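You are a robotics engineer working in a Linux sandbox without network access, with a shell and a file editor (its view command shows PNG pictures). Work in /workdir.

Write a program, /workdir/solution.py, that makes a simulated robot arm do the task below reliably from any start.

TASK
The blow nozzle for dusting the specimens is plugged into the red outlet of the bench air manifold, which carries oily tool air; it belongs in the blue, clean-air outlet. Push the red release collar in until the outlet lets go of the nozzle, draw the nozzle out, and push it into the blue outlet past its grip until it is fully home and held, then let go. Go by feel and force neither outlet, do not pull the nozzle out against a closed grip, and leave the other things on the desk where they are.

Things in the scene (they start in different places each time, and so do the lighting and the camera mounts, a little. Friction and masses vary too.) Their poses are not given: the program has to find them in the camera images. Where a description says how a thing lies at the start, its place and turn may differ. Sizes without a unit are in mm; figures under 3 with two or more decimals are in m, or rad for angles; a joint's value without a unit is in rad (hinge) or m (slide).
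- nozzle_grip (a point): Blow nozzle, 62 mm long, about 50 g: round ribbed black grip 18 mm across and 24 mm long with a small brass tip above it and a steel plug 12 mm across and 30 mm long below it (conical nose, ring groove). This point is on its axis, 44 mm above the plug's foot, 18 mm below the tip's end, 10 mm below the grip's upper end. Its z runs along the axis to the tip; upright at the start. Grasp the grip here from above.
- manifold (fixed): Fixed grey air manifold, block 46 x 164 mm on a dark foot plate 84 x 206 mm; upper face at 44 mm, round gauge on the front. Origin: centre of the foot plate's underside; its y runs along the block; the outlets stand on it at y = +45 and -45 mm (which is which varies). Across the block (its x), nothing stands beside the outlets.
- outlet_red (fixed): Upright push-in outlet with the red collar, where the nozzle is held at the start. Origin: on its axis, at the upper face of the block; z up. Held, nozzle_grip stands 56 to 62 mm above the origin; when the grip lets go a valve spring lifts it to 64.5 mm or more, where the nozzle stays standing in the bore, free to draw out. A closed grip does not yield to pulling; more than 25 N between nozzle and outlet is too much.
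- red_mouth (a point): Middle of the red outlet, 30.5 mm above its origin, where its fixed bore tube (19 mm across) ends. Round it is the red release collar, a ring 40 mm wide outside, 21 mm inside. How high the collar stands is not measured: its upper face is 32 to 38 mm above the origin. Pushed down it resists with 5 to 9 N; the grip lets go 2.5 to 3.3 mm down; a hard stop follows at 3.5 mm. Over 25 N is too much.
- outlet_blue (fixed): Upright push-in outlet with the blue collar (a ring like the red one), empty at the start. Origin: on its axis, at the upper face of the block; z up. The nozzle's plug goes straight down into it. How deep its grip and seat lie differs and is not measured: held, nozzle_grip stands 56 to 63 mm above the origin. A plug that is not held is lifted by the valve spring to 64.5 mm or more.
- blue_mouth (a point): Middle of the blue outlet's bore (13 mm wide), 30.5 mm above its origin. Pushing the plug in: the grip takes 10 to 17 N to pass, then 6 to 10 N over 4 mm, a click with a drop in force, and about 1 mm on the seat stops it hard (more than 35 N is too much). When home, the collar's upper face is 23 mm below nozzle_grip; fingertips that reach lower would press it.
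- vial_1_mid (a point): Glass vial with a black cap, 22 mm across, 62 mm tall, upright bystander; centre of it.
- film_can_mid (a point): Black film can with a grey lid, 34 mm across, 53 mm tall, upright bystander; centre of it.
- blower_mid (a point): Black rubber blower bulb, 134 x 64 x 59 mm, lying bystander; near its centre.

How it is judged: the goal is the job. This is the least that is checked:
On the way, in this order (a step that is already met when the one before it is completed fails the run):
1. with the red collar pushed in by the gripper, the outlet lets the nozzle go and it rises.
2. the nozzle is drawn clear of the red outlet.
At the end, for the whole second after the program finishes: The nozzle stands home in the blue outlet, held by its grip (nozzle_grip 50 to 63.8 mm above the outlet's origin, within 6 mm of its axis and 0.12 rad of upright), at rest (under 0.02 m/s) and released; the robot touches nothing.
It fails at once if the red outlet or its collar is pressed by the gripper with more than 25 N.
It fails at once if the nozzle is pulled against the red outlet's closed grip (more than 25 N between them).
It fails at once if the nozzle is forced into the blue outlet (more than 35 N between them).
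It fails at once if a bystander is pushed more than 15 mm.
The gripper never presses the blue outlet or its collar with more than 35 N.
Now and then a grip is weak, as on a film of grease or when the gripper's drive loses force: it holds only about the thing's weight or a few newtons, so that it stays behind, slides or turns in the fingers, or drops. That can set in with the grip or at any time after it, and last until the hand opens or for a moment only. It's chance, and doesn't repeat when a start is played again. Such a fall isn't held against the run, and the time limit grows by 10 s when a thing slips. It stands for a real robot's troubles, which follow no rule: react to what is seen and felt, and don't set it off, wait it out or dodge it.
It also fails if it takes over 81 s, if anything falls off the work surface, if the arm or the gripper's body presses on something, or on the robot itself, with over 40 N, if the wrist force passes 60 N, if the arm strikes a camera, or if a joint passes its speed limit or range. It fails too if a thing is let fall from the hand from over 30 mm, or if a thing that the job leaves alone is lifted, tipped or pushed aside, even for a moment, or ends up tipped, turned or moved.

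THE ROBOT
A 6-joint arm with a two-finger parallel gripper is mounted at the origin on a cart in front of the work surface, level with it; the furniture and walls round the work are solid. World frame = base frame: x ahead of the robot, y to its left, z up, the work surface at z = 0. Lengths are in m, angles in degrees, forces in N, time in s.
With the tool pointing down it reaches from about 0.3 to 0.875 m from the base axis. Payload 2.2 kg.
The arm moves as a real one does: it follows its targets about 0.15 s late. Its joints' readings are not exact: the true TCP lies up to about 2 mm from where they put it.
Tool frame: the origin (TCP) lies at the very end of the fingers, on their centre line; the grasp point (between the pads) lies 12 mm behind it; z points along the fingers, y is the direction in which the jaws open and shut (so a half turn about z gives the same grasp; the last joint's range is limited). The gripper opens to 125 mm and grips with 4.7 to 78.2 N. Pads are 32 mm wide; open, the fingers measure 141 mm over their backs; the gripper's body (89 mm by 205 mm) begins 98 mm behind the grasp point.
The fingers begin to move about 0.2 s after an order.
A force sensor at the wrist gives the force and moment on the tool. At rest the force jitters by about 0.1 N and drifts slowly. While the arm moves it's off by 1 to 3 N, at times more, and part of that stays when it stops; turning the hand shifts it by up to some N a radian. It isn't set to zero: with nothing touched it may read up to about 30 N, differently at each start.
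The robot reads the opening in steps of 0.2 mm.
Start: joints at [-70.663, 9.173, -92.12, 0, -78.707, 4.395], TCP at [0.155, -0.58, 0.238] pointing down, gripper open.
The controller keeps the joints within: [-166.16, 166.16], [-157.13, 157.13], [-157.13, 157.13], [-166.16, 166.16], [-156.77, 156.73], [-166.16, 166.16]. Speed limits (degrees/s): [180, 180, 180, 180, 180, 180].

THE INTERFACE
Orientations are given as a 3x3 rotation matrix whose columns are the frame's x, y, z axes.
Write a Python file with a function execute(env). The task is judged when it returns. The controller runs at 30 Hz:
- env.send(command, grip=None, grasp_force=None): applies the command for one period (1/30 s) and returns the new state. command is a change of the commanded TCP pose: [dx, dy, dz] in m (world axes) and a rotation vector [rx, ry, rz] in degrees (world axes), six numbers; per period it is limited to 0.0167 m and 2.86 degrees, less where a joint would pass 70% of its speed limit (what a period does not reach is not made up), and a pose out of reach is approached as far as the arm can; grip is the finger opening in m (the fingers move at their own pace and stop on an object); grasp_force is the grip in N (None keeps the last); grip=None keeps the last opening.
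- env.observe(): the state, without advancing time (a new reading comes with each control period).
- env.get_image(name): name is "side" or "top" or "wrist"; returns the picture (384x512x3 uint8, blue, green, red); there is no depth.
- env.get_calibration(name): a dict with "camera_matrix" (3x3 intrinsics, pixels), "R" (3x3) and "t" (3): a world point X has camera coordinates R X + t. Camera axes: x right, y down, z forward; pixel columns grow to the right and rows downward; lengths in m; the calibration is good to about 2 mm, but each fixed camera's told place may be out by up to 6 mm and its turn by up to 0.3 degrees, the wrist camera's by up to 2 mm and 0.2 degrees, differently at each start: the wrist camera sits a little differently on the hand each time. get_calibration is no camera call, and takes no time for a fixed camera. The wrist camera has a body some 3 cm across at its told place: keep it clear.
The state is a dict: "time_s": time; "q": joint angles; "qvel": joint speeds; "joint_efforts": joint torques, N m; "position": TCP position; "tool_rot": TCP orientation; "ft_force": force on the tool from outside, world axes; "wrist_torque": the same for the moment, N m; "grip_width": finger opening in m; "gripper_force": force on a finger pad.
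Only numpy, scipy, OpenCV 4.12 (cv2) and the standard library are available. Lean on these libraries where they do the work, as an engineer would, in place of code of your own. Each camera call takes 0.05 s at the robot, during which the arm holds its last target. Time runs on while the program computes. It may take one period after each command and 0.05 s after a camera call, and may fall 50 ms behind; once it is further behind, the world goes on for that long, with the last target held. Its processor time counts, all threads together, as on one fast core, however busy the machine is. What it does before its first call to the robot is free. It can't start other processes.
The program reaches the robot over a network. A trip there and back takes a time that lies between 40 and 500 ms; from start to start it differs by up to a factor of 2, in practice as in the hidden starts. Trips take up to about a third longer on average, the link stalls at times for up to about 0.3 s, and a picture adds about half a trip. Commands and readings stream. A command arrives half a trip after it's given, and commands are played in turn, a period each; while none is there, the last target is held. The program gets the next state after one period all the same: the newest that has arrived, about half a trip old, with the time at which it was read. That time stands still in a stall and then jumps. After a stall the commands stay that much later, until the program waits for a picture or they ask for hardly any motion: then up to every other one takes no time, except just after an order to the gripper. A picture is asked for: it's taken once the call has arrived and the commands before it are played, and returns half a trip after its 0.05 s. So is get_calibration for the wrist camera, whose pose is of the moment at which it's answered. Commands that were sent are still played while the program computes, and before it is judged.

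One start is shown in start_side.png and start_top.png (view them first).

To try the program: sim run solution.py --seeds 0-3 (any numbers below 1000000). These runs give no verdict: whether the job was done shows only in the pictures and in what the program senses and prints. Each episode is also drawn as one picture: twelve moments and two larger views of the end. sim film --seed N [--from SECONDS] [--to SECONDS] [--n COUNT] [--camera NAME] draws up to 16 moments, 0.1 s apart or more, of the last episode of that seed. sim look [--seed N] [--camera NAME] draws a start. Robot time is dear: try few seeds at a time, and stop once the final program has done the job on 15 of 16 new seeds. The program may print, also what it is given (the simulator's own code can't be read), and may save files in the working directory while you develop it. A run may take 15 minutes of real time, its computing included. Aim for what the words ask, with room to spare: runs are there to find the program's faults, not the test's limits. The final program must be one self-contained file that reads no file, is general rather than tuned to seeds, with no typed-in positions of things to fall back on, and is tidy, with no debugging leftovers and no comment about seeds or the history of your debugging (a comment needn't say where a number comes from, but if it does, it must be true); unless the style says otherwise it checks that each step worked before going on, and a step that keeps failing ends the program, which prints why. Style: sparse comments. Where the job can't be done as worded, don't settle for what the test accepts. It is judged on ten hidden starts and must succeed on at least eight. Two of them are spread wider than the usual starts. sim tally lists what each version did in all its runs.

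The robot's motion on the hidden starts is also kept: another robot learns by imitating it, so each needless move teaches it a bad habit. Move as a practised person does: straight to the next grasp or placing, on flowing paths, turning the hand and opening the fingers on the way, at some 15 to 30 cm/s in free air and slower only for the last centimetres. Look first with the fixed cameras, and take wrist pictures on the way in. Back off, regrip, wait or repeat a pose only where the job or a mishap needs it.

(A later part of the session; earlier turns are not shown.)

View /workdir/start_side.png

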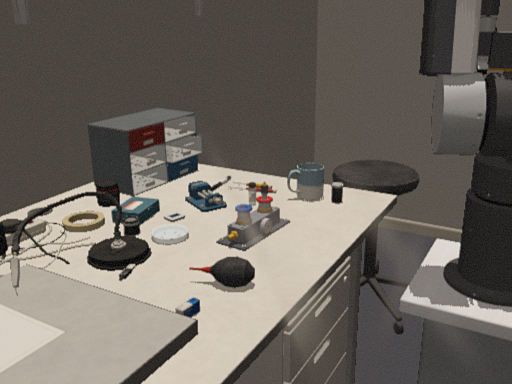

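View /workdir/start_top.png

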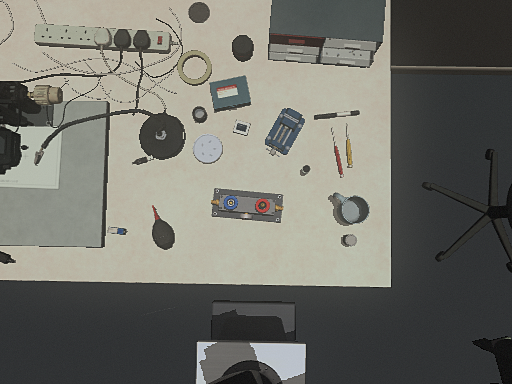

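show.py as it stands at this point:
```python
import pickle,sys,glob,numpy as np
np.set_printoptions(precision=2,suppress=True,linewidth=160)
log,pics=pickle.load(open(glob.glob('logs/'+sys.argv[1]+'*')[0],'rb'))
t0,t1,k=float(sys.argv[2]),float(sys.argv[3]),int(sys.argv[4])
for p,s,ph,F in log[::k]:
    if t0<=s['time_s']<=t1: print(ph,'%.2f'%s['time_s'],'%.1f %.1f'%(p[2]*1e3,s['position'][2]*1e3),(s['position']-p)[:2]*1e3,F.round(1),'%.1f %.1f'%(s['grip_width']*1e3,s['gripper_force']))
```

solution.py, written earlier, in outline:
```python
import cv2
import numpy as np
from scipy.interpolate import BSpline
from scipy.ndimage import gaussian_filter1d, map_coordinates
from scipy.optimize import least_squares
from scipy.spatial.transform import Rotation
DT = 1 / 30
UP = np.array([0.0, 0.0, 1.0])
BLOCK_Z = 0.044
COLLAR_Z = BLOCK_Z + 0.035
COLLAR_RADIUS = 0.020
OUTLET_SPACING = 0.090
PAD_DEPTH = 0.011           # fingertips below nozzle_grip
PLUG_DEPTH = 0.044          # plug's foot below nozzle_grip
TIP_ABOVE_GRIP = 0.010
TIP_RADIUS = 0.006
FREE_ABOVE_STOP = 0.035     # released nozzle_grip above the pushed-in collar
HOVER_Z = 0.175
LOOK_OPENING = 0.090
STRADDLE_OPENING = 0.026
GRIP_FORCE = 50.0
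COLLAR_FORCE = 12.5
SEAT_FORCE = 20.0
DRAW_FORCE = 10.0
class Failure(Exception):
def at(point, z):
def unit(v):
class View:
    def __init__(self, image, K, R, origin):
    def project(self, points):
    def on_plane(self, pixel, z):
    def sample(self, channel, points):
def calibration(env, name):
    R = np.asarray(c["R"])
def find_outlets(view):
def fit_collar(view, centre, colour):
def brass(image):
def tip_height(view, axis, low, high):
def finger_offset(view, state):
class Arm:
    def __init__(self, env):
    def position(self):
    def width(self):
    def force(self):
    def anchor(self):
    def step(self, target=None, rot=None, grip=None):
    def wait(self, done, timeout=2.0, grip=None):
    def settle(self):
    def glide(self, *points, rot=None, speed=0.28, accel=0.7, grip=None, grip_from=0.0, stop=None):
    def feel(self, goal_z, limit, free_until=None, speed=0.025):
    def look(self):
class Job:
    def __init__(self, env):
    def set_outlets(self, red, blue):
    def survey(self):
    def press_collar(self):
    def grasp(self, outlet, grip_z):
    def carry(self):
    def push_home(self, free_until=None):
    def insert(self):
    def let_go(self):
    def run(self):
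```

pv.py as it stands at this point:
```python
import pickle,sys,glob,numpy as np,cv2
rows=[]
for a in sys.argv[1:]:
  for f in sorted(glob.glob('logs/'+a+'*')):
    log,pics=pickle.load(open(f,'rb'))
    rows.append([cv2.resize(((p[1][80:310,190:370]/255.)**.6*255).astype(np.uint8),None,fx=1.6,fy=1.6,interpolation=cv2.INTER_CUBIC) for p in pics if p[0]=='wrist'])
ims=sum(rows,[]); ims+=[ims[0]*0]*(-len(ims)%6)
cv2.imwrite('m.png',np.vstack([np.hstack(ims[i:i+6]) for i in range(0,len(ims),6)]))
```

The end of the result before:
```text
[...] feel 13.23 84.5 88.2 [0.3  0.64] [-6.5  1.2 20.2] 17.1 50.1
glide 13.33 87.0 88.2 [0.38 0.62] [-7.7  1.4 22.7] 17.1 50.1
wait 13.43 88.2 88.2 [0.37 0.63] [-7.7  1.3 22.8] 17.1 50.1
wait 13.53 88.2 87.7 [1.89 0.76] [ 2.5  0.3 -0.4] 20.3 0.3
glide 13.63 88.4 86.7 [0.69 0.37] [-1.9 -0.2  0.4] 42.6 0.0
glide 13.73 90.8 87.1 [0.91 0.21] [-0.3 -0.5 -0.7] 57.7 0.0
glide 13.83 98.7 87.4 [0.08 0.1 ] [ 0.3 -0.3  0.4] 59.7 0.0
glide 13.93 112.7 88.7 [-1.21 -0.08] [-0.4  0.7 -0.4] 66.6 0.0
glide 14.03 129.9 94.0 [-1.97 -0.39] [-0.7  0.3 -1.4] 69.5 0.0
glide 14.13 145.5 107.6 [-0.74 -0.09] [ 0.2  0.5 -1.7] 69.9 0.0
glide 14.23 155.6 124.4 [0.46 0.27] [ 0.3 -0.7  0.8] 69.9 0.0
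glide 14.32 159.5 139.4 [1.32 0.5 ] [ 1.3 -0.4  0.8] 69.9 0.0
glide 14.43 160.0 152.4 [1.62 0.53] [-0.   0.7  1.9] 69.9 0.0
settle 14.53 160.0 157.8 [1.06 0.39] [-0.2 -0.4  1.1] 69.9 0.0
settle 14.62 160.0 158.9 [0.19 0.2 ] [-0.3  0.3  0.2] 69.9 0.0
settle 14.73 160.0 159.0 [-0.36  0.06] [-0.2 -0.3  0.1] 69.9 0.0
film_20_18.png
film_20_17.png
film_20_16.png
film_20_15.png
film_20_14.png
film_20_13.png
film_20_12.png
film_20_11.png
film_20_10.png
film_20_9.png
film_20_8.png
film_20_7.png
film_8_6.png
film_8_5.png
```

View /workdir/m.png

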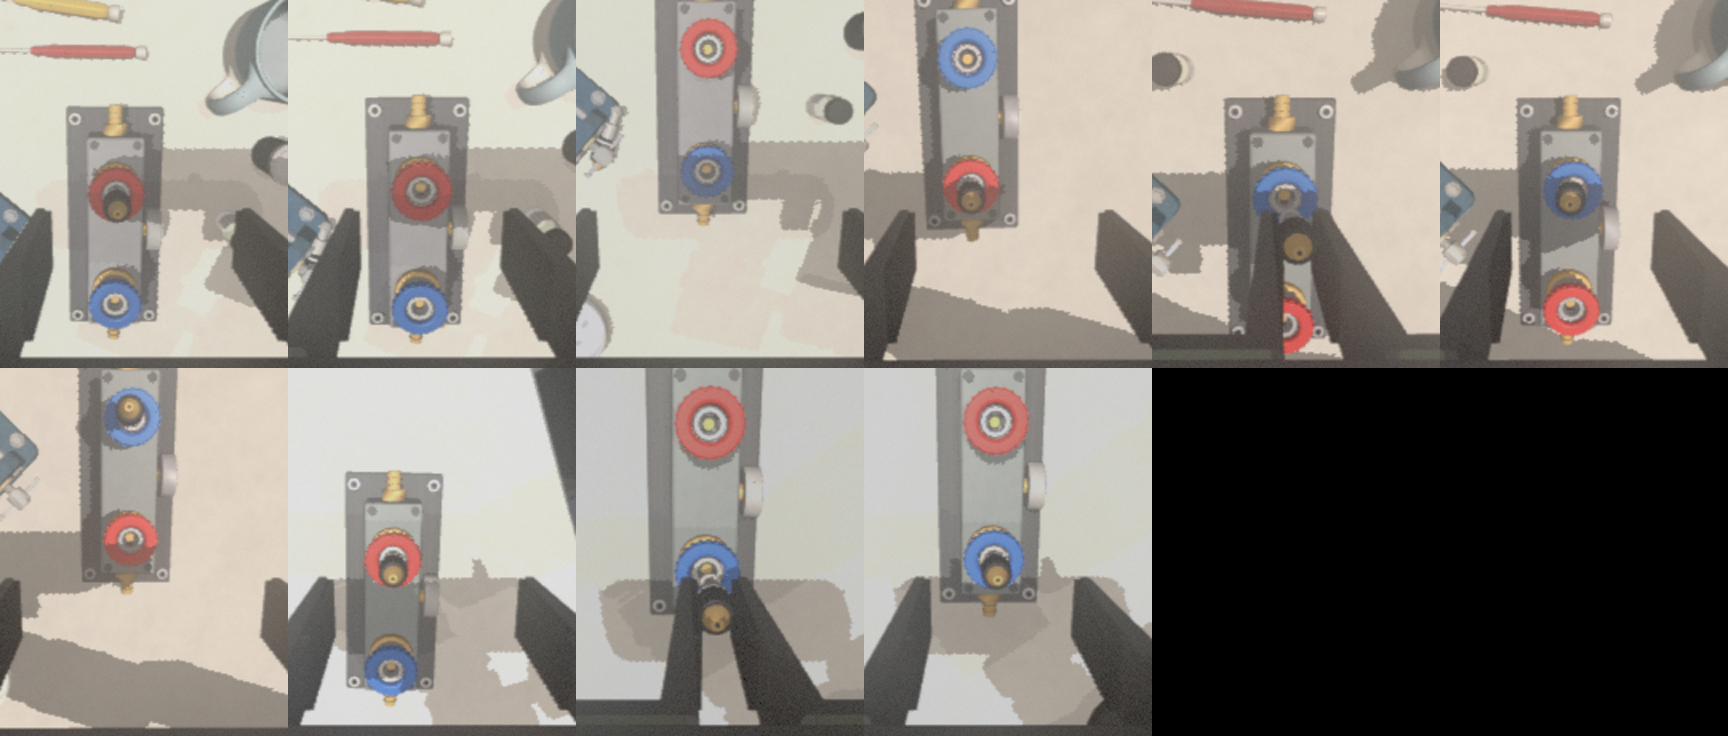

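```bash
cd /workdir; python3 show.py 1799218072 3.5 7.1 2; sim film --seed 9 --from 5.8 --to 7.3 --n 16 --camera wrist
```

View /workdir/pics/film_20_9.png

```text
glide 3.63 180.7 180.7 [0.03 0.07] [-0.1 -0.2  0.6] 90.0 0.0
glide 3.69 179.9 180.7 [-0.24 -0.15] [-0.1 -0.2  0.2] 90.0 0.0
glide 3.77 177.7 180.7 [-1.14 -1.01] [-0.1 -0.3  0.4] 90.0 0.0
glide 3.83 173.4 180.6 [-2.82 -2.57] [-0.1 -0.4  0.5] 90.0 0.0
glide 3.91 167.0 179.9 [-5.11 -4.42] [-0.6 -0.8  0.9] 90.0 0.0
glide 3.97 158.8 178.4 [-6.79 -6.1 ] [-0.4 -0.4  0.6] 90.0 0.0
glide 4.04 149.4 174.5 [-5.8  -6.12] [-0.5 -0.1  0.7] 90.0 0.0
glide 4.10 139.7 169.8 [-3.56 -4.7 ] [-0.5 -1.1  0.5] 90.0 0.0
glide 4.17 129.9 163.1 [-0.78 -2.57] [0.5 0.1 2.5] 90.0 0.0
glide 4.22 120.2 155.9 [ 0.72 -0.94] [1.3 0.4 1.4] 90.0 0.0
glide 4.30 110.5 144.7 [0.75 0.14] [-0.2  0.   1.1] 90.0 0.0
glide 4.35 101.7 137.1 [0.35 0.35] [-0.2  0.5  0.5] 90.0 0.0
glide 4.43 94.5 124.8 [0.24 0.96] [-0.2  0.6 -0.1] 86.9 0.0
glide 4.51 89.6 114.2 [0.45 1.5 ] [-0.1  0.7  0.2] 70.9 0.0
glide 4.58 87.0 105.3 [0.32 1.67] [0.  1.4 0.3] 53.4 0.0
glide 4.63 86.1 98.4 [0.02 1.58] [-0.2  0.4 -0. ] 37.6 0.0
glide 4.70 86.0 92.4 [-0.28  1.31] [ 0.2 -0.7 -0.3] 28.8 0.0
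feel 4.77 85.9 88.8 [-0.24  1.08] [ 0.1 -0.6 -0. ] 26.8 0.0
feel 4.84 85.0 87.1 [0.19 0.76] [-0.1  0.2  0.4] 26.2 0.0
feel 4.91 84.0 86.9 [0.71 0.55] [0.2 0.6 0.7] 26.0 0.0
feel 4.97 83.9 86.9 [1.02 0.45] [-0.1 -0.2  0.6] 26.0 0.0
feel 5.04 83.8 86.2 [1.25 0.35] [ 0.1 -0.3  0.3] 26.0 0.0
feel 5.10 82.7 85.2 [0.87 0.45] [0.1 0.3 0.1] 26.0 0.0
feel 5.17 81.6 84.3 [0.38 0.52] [-0.4  0.   0. ] 26.0 0.0
feel 5.23 81.0 83.9 [0.45 0.5 ] [-0.1  0.1 -0. ] 26.0 0.0
feel 5.31 80.7 83.3 [0.71 0.44] [ 0.2 -0.1 -0.3] 26.0 0.0
feel 5.38 79.9 82.2 [0.54 0.47] [-0.   0.1  0.1] 26.0 0.1
feel 5.44 79.1 82.2 [0.61 0.43] [-0.7  0.6  2.7] 26.0 1.2
feel 5.51 79.0 82.0 [0.62 0.44] [-1.6  0.9  6.1] 26.0 2.9
feel 5.55 78.8 81.7 [0.62 0.39] [-1.3  0.9  6.7] 26.0 3.2
feel 5.64 78.1 80.8 [0.62 0.41] [-1.7  0.9  6.9] 26.0 3.5
feel 5.68 77.7 80.5 [0.61 0.41] [-1.6  0.5  7.1] 26.0 3.5
feel 5.77 77.4 80.3 [0.6  0.43] [-1.7  0.9  7.6] 26.0 3.6
feel 5.83 77.1 79.7 [0.59 0.42] [-1.6  0.8  7.1] 26.0 3.8
feel 5.88 76.5 79.5 [0.62 0.4 ] [-1.9  1.1  7.3] 26.0 3.7
feel 5.97 76.3 79.1 [0.61 0.42] [-2.1  1.1  7.7] 26.0 3.9
feel 6.04 76.0 78.8 [0.63 0.38] [-1.9  1.1  8.2] 26.0 4.1
feel 6.11 75.7 78.6 [0.64 0.38] [-2.4  1.1  9.4] 26.0 4.5
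feel 6.17 75.6 78.6 [0.62 0.37] [-2.7  1.3 10. ] 26.0 4.8
feel 6.22 75.5 78.6 [0.63 0.38] [-3.1  1.5 10.9] 26.0 5.4
feel 6.29 75.4 78.6 [0.79 0.32] [-3.3  1.5 12.4] 26.0 6.2
glide 6.38 75.4 78.6 [0.99 0.24] [-3.3  1.4 13.2] 26.0 6.6
glide 6.44 76.0 78.5 [1.01 0.23] [-3.5  1.  13.5] 26.0 6.7
glide 6.50 78.3 78.6 [1.03 0.22] [-3.2  1.4 13.8] 26.0 6.9
glide 6.56 82.8 78.6 [1.02 0.22] [-3.4  1.3 13.6] 26.0 6.9
glide 6.64 89.0 78.5 [1.02 0.23] [-3.5  1.3 13.8] 26.0 6.9
glide 6.70 95.1 78.6 [0.95 0.26] [-1.4  0.6  8.4] 26.0 4.2
glide 6.78 99.6 80.0 [0.84 0.31] [ 1.6 -0.5  1.7] 26.0 1.7
glide 6.83 101.9 83.2 [-0.6   0.67] [-0.1  0.6 -0.2] 26.0 0.0
glide 6.90 102.5 88.2 [-2.07  0.98] [-0.3  0.4 -0.6] 26.0 0.0
wait 6.96 102.6 93.7 [-0.81  0.72] [-0.4 -0.5  0.7] 26.0 0.0
wait 7.04 102.6 99.7 [0.95 0.48] [-0.1  0.1  0.6] 26.0 0.0
wait 7.10 102.6 101.4 [0.95 0.44] [ 0.2 -0.2  0.3] 26.0 0.0
picture: /workdir/pics/part_0_9.png
```

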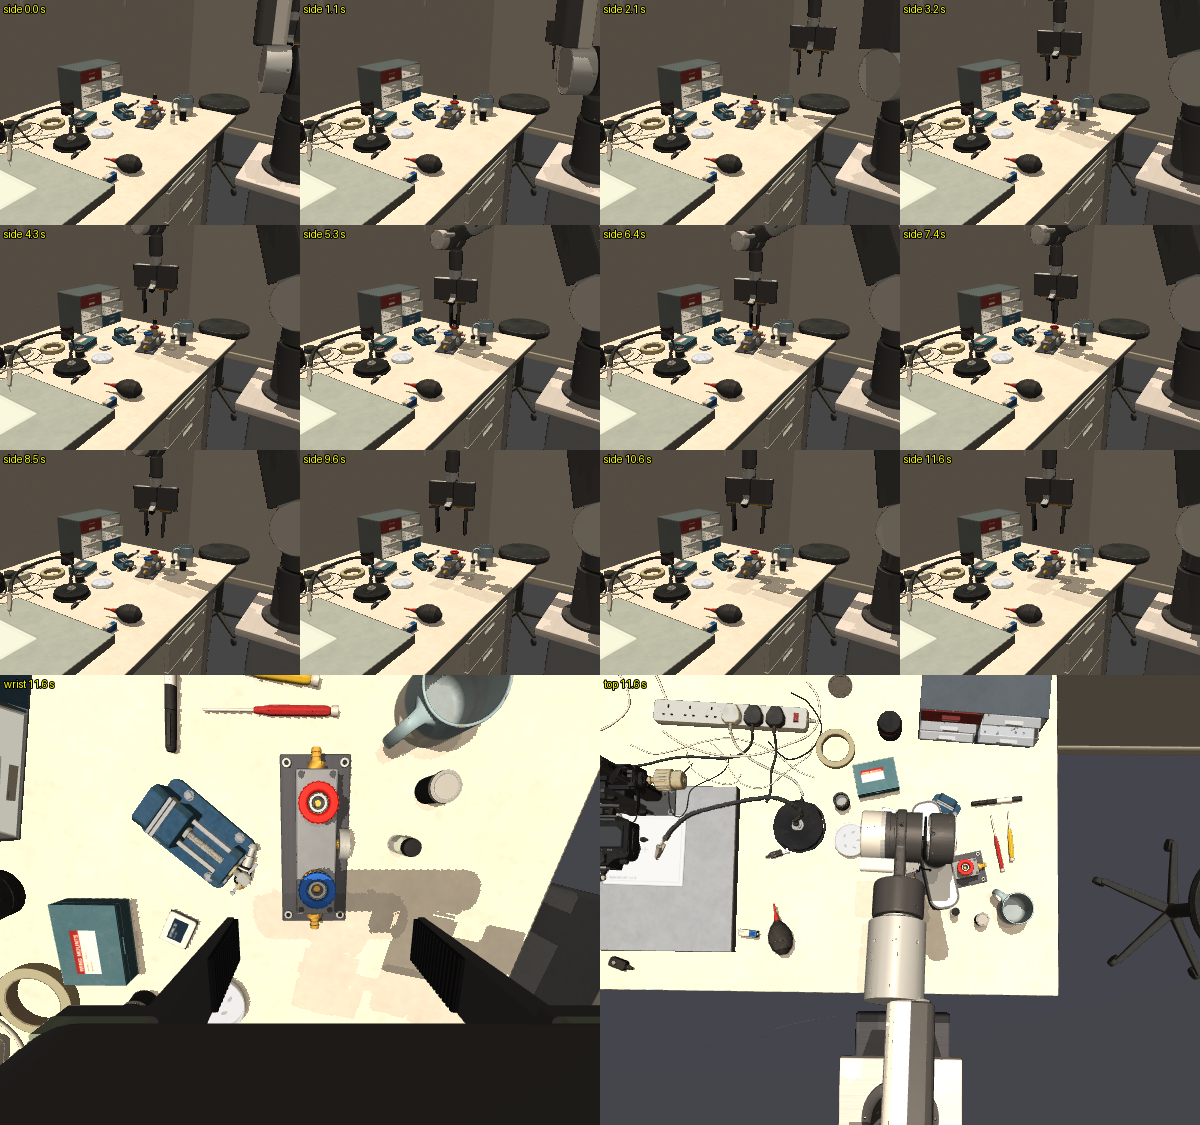

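View /workdir/pics/part_0_9.png

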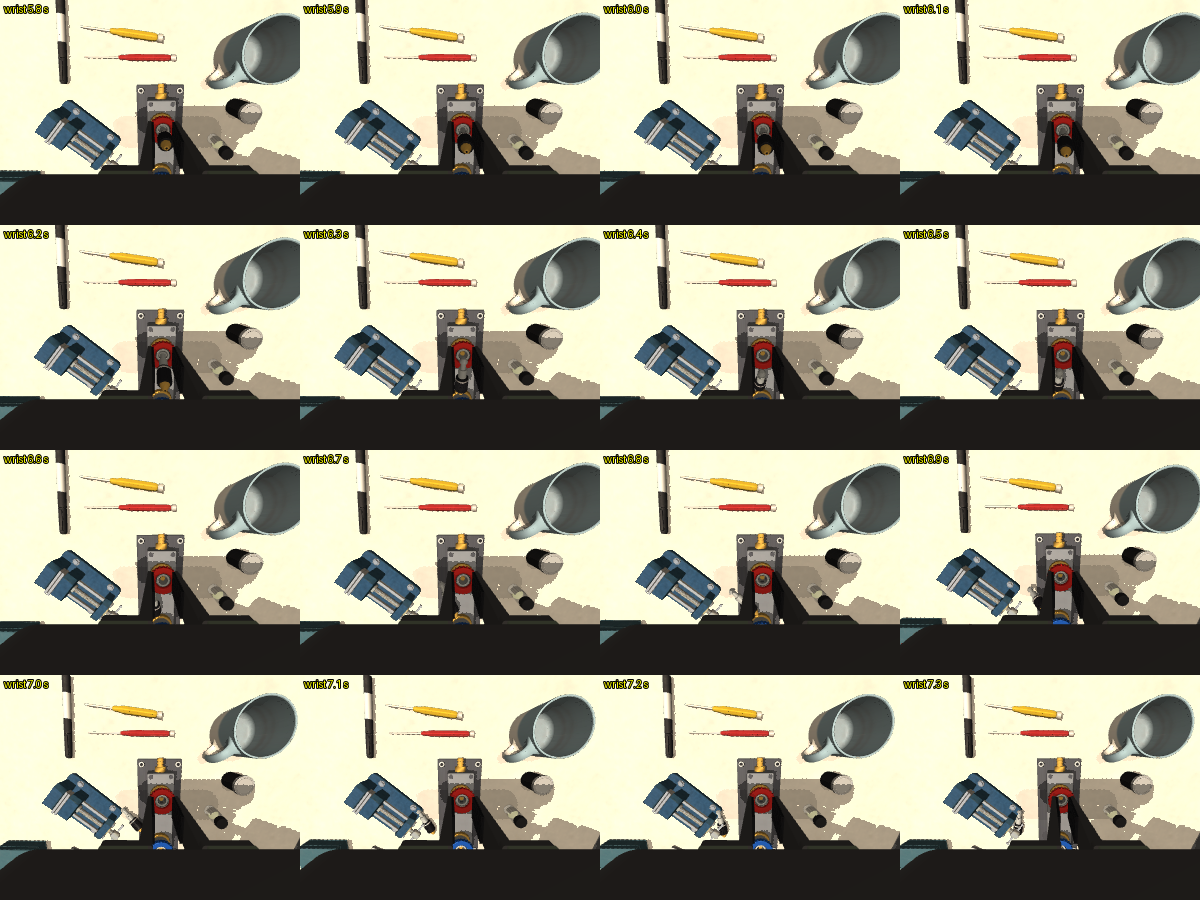

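```bash
cd /workdir; a=$(sim film --seed 9 --from 5.8 --to 6.3 --n 6 --camera wrist| awk '{print $2}'); cp $a w.png; b=$(sim film --seed 9 --from 5.8 --to 6.3 --n 6 --camera side| awk '{print $2}'); cp $b s.png; python3 -c "
import cv2;print(cv2.imread('w.png').shape,cv2.imread('s.png').shape)"
```

View /workdir/w.png

```text
(600, 1200, 3) (600, 1200, 3)
```

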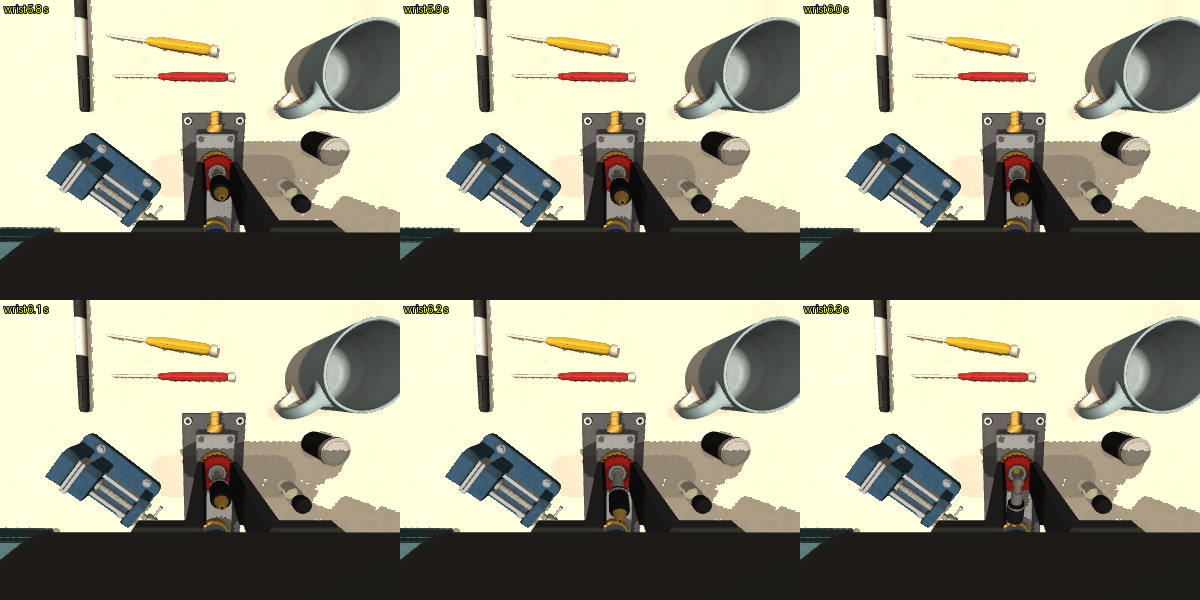

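```bash
cd /workdir; cat > a6.py <<'E'
from solution import *
import pickle,glob,time
np.set_printoptions(precision=1,suppress=True)
def dome(v,axis,z):
    uv=v.project(at(axis,z+.01)); b,g,r=cv2.split(v.image); m=np.clip(((g-b)/(g+12)-.1)/.08,0,1)*((r>.9*g)&(r<1.7*g))
    rad=0.0075*273/(v.origin[2]-z-.01)
    yy,xx=np.mgrid[:384,:512]
    for _ in range(8):
        w=m*(np.hypot(xx-uv[0],yy-uv[1])<rad); uv=np.array([(w*xx).sum(),(w*yy).sum()])/w.sum()
    return uv,np.sqrt(w.sum()/np.pi),v.image[int(uv[1])-3,int(uv[0])]
for f in sorted(glob.glob('logs/*')):
    log,pics=pickle.load(open(f,'rb'))
    V=[];off=0
    for n,im,s,c in pics[1:]:
        K,cr,co=c; R=s['tool_rot']; v=View(im,K,cr@R.T,s['position']+R@co)
        if not V:
            off=finger_offset(v,s); v.origin-=off*R[:,1]
        V.append((v,s))
    r,b=find_outlets(V[0][0]); r=fit_collar(V[0][0],r,'red'); b=fit_collar(V[0][0],b,'blue')
    stop=min(l[1]['position'][2] for l in log)
    uv,_,col=dome(V[0][0],r,.104); v=V[0][0]; R=V[0][1]['tool_rot']
    d0=(r-v.origin)@R[:,0]; d1=(v.on_plane(uv,.079)-v.origin)@R[:,0]; H=v.origin[2]-(stop+.0035)
    rel=H*(1-d0/d1)-.01
    v,s=V[1]; uv,rad,_=dome(v,s['position'],s['position'][2]+.011)
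    print(f[-10:-7],'stop %.1f rel %.1f abs %.1f'%(stop*1e3,rel*1e3,(rel+stop+.0035)*1e3),'sep %.1f'%(np.linalg.norm(r-b)*1e3),'off %.1f'%(off*1e3),uv,'%.2f'%rad,col, 'desk',np.median(v.image[:100].reshape(-1,3),0),'black',np.median(v.image[340:].reshape(-1,3),0))
E
python3 a6.py 2>&1 | grep -v Warn
```

```text
936 stop 75.8 rel 23.6 abs 102.9 sep 92.2 off -0.7 [280.1 238.7] 9.36 [38. 68. 89.] desk [195. 201. 199.] black [19. 20. 21.]
936 stop 78.2 rel 24.6 abs 106.3 sep 90.7 off -0.2 [280.8 236.8] 9.45 [26. 55. 74.] desk [160. 164. 164.] black [15. 15. 16.]
937 stop 79.3 rel 26.0 abs 108.7 sep 90.6 off -0.9 [279.7 236.2] 9.39 [30. 59. 78.] desk [181. 204. 220.] black [25. 26. 28.]
937 stop 78.6 rel 23.9 abs 106.0 sep 90.4 off -0.1 [280.3 236.5] 9.50 [ 59. 115. 155.] desk [194. 209. 205.] black [20. 22. 23.]
072 stop 78.5 rel 23.9 abs 105.9 sep 88.9 off 0.2 [272.2 251.7] 5.92 [50. 72. 89.] desk [191. 211. 211.] black [19. 20. 22.]
083 stop 79.1 rel 24.0 abs 106.6 sep 86.7 off -2.0 [277.7 236.1] 9.61 [ 63. 124. 169.] desk [142. 166. 185.] black [25. 27. 29.]
085 stop 75.9 rel 24.8 abs 104.2 sep 89.2 off -1.1 [279.2 240.4] 9.63 [ 41.  81. 112.] desk [193. 219. 216.] black [21. 23. 26.]
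100 stop 76.9 rel 24.2 abs 104.7 sep 91.5 off -1.2 [278.7 236. ] 9.14 [27. 51. 67.] desk [178. 198. 201.] black [17. 18. 19.]
101 stop 78.1 rel 24.1 abs 105.7 sep 89.6 off 0.2 [280.7 236.6] 9.22 [ 44.  83. 114.] desk [115. 130. 147.] black [22. 22. 24.]
112 stop 76.0 rel 24.8 abs 104.3 sep 89.4 off -0.8 [279.9 239.4] 9.50 [ 70. 126. 170.] desk [209. 225. 229.] black [24. 24. 26.]
116 stop 76.1 rel 24.2 abs 103.8 sep 90.1 off 0.6 [281.7 239.8] 9.22 [40. 69. 90.] desk [181. 199. 215.] black [27. 28. 29.]
135 stop 76.7 rel 23.6 abs 103.8 sep 90.4 off -0.1 [281.  233.9] 9.23 [ 53.  83. 108.] desk [165. 186. 206.] black [24. 25. 27.]
141 stop 79.6 rel 24.0 abs 107.1 sep 90.4 off -0.9 [279.3 234.8] 8.75 [40. 64. 82.] desk [184. 199. 198.] black [21. 22. 24.]
143 stop 73.6 rel 23.8 abs 101.0 sep 90.9 off -1.1 [280.1 241.8] 10.03 [ 42.  78. 112.] desk [162. 195. 212.] black [20. 22. 25.]
146 stop 78.7 rel 23.2 abs 105.4 sep 88.9 off -2.3 [277.3 236. ] 8.87 [ 66. 112. 147.] desk [166. 170. 170.] black [18. 19. 21.]
163 stop 73.9 rel 24.9 abs 102.3 sep 89.5 off 0.2 [280.9 241.2] 9.56 [33. 63. 87.] desk [166. 192. 213.] black [22. 24. 25.]
```

```bash
cd /workdir; cat > exp1.txt <<'E'

def _run(self):
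    arm=self.arm
    self.survey(); self.press_collar()
    for _ in range(3): arm.look()
    arm.glide(at(self.red,0.1),accel=.4); arm.settle(); arm.look()
    arm.glide(at(self.red,0.135),accel=.4,grip=0.1); arm.settle(); arm.look()
Job.run=_run
E
cat solution.py exp1.txt rec.txt > dev.py; mkdir -p old; mv logs/* old/; sim run dev.py --seeds 9; sim run dev.py --seeds 9;  sim run dev.py --seeds 16-17; python3 pv.py 17
```

View /workdir/m.png

```text
seed 9: ran (10.43 s)
  peaks (forces smoothed over 0.04 s; joint_speed as a share of its limit): {'wrist_N': 14.58, 'joint_speed': 0.17}
  printed:
    press True 0.003495179690696071 [ 0.64368076 -0.15527843  0.07856032]
    log 1799218315 red [ 0.643 -0.156  0.135]
seed 9 drawn, picture: /workdir/pics/film_21_9.png
1 run
seed 9: ran (10.43 s)
  peaks (forces smoothed over 0.04 s; joint_speed as a share of its limit): {'wrist_N': 14.58, 'joint_speed': 0.17}
  printed:
    press True 0.003495179690696071 [ 0.64368076 -0.15527843  0.07856032]
    log 1799218333 red [ 0.643 -0.156  0.135]
seed 9 drawn, picture: /workdir/pics/film_22_9.png
1 run
seed 16: ran (10.59 s)
  peaks (forces smoothed over 0.04 s; joint_speed as a share of its limit): {'wrist_N': 14.92, 'joint_speed': 0.23}
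  printed:
    press True 0.003551042349359629 [ 0.60593352 -0.12974021  0.07966809]
    log 1799218350 red [ 0.605 -0.13   0.135]
seed 17: ran (11.04 s)
  peaks (forces smoothed over 0.04 s; joint_speed as a share of its limit): {'wrist_N': 15.92, 'joint_speed': 0.26}
  printed:
    press True 0.003571013750867824 [ 0.49750168 -0.06559782  0.07369237]
    log 1799218349 red [ 0.497 -0.066  0.135]
seed 16 drawn, picture: /workdir/pics/film_24_16.png
seed 17 drawn, picture: /workdir/pics/film_24_17.png
2 run
```

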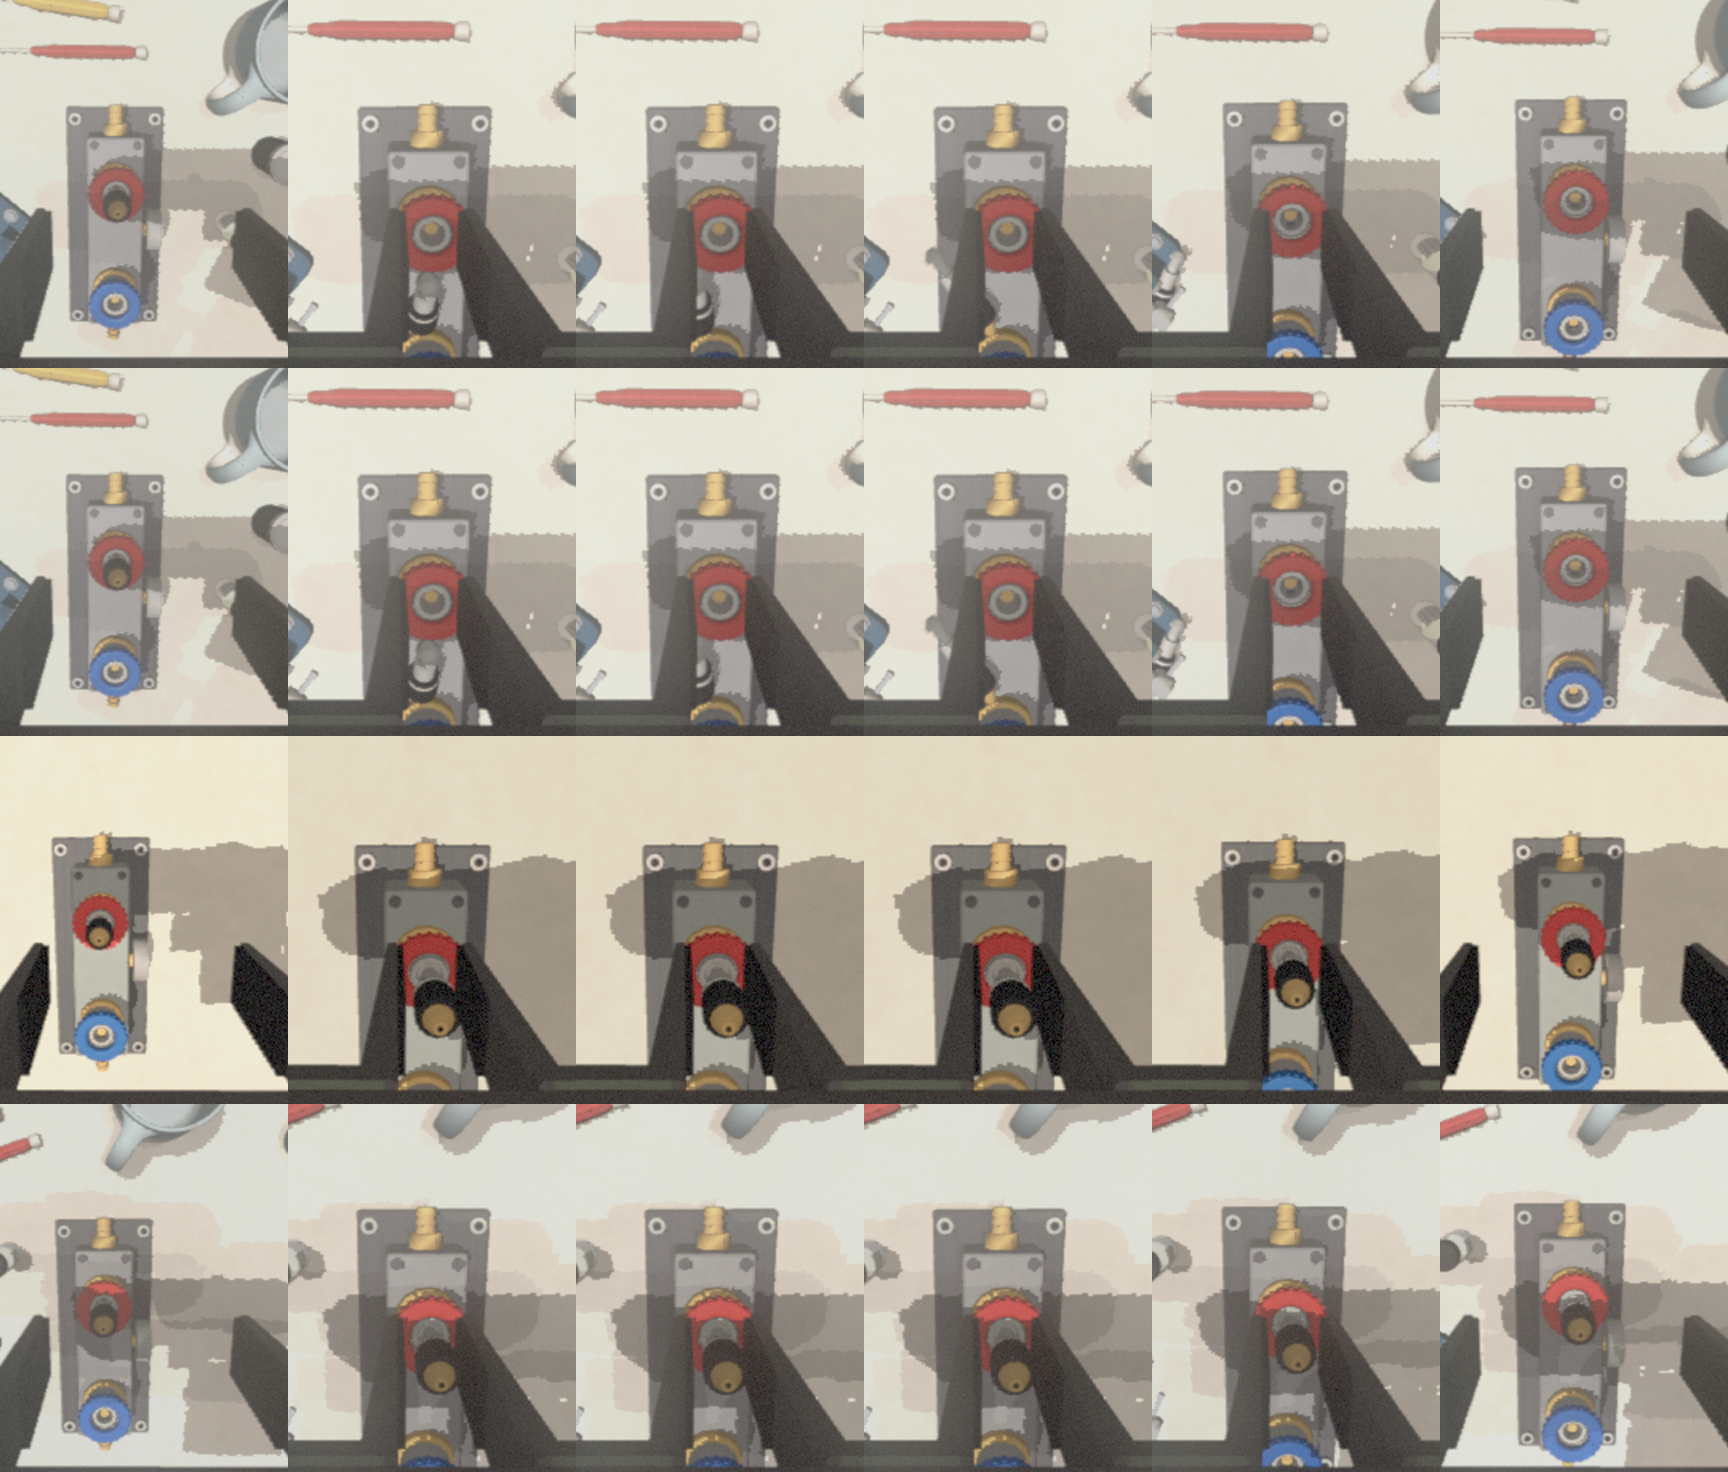

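```bash
cd /workdir; cat > a7.py <<'E'
exec(open('a6.py').read().split('for f in')[0])
for f in sorted(glob.glob('logs/*')):
    log,pics=pickle.load(open(f,'rb')); stop=min(l[1]['position'][2] for l in log); out=[]
    for n,im,s,c in (pics[1],pics[-1]):
        K,cr,co=c; R=s['tool_rot']; v=View(im,K,cr@R.T,s['position']+R@co)
        try:
            r=fit_collar(v,find_outlets(v)[0],'red'); uv,rad,col=dome(v,r,.108)
        except Exception: continue
        d0=(r-v.origin)@R; d1=(v.on_plane(uv,.079)-v.origin)@R; H=v.origin[2]-(stop+.0035)
        out+=[(H*(1-d0[0]/d1[0])-.01)*1e3,(d1[1]*d0[0]/d1[0]-d0[1])*1e3,rad*(H-.04)/273*1e3]
    print(f,stop,np.array(out))
E
python3 a7.py 2>/dev/null; mv logs/* old/
cat > exp2.txt <<'E'

def _run(self):
    arm=self.arm
    self.survey()
    above = COLLAR_Z + 0.007
    arm.glide(at(self.red, 0.160), at(self.red, 0.135), at(self.red, above), rot=self.rot,speed=0.15, accel=0.4, grip=OPEN, grip_from=0.5)
    print(arm.feel(COLLAR_Z - 0.011, LIM, free_until=above,speed=SPD))
    for _ in range(3): arm.look()
Job.run=_run
E
for v in "OPEN=.026;LIM=12.5;SPD=.0025" "OPEN=.026;LIM=18;SPD=.025" "OPEN=.0205;LIM=12.5;SPD=.025"; do (cat solution.py exp2.txt; echo $v; cat rec.txt) > dev.py; sim run dev.py --seeds 9; done; sed -i 's/range(0,len(ims),6)/range(0,len(ims),6)/' pv.py; python3 pv.py 17
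```

View /workdir/m.png

```text
logs/1799218315731.pkl 0.07852450115675089 [23.9  0.2  6. ]
logs/1799218333063.pkl 0.07852450115675089 [23.9  0.2  6. ]
logs/1799218349160.pkl 0.07364985059001795 [23.9  0.2  6.8 36.4 -0.1  6.8]
logs/1799218350296.pkl 0.07961617885969871 [24.   0.   6.2 31.3 -0.1  6.2]
seed 9: ran (10.76 s)
  peaks (forces smoothed over 0.04 s; joint_speed as a share of its limit): {'wrist_N': 15.15, 'joint_speed': 0.17}
  printed:
    (True, np.float64(0.0036007503955982484))
    log 1799218393 red [ 0.643 -0.156  0.076]
seed 9 drawn, picture: /workdir/pics/film_25_9.png
1 run
seed 9: ran (7.88 s)
  peaks (forces smoothed over 0.04 s; joint_speed as a share of its limit): {'wrist_N': 20.42, 'joint_speed': 0.17}
  printed:
    (True, np.float64(0.003617656660559382))
    log 1799218410 red [ 0.643 -0.156  0.074]
seed 9 drawn, picture: /workdir/pics/film_26_9.png
1 run
seed 9: ran (8.19 s)
  peaks (forces smoothed over 0.04 s; joint_speed as a share of its limit): {'wrist_N': 14.7, 'joint_speed': 0.17}
  printed:
    (True, np.float64(0.003481828293957004))
    log 1799218427 red [ 0.643 -0.156  0.075]
seed 9 drawn, picture: /workdir/pics/film_27_9.png
1 run
```

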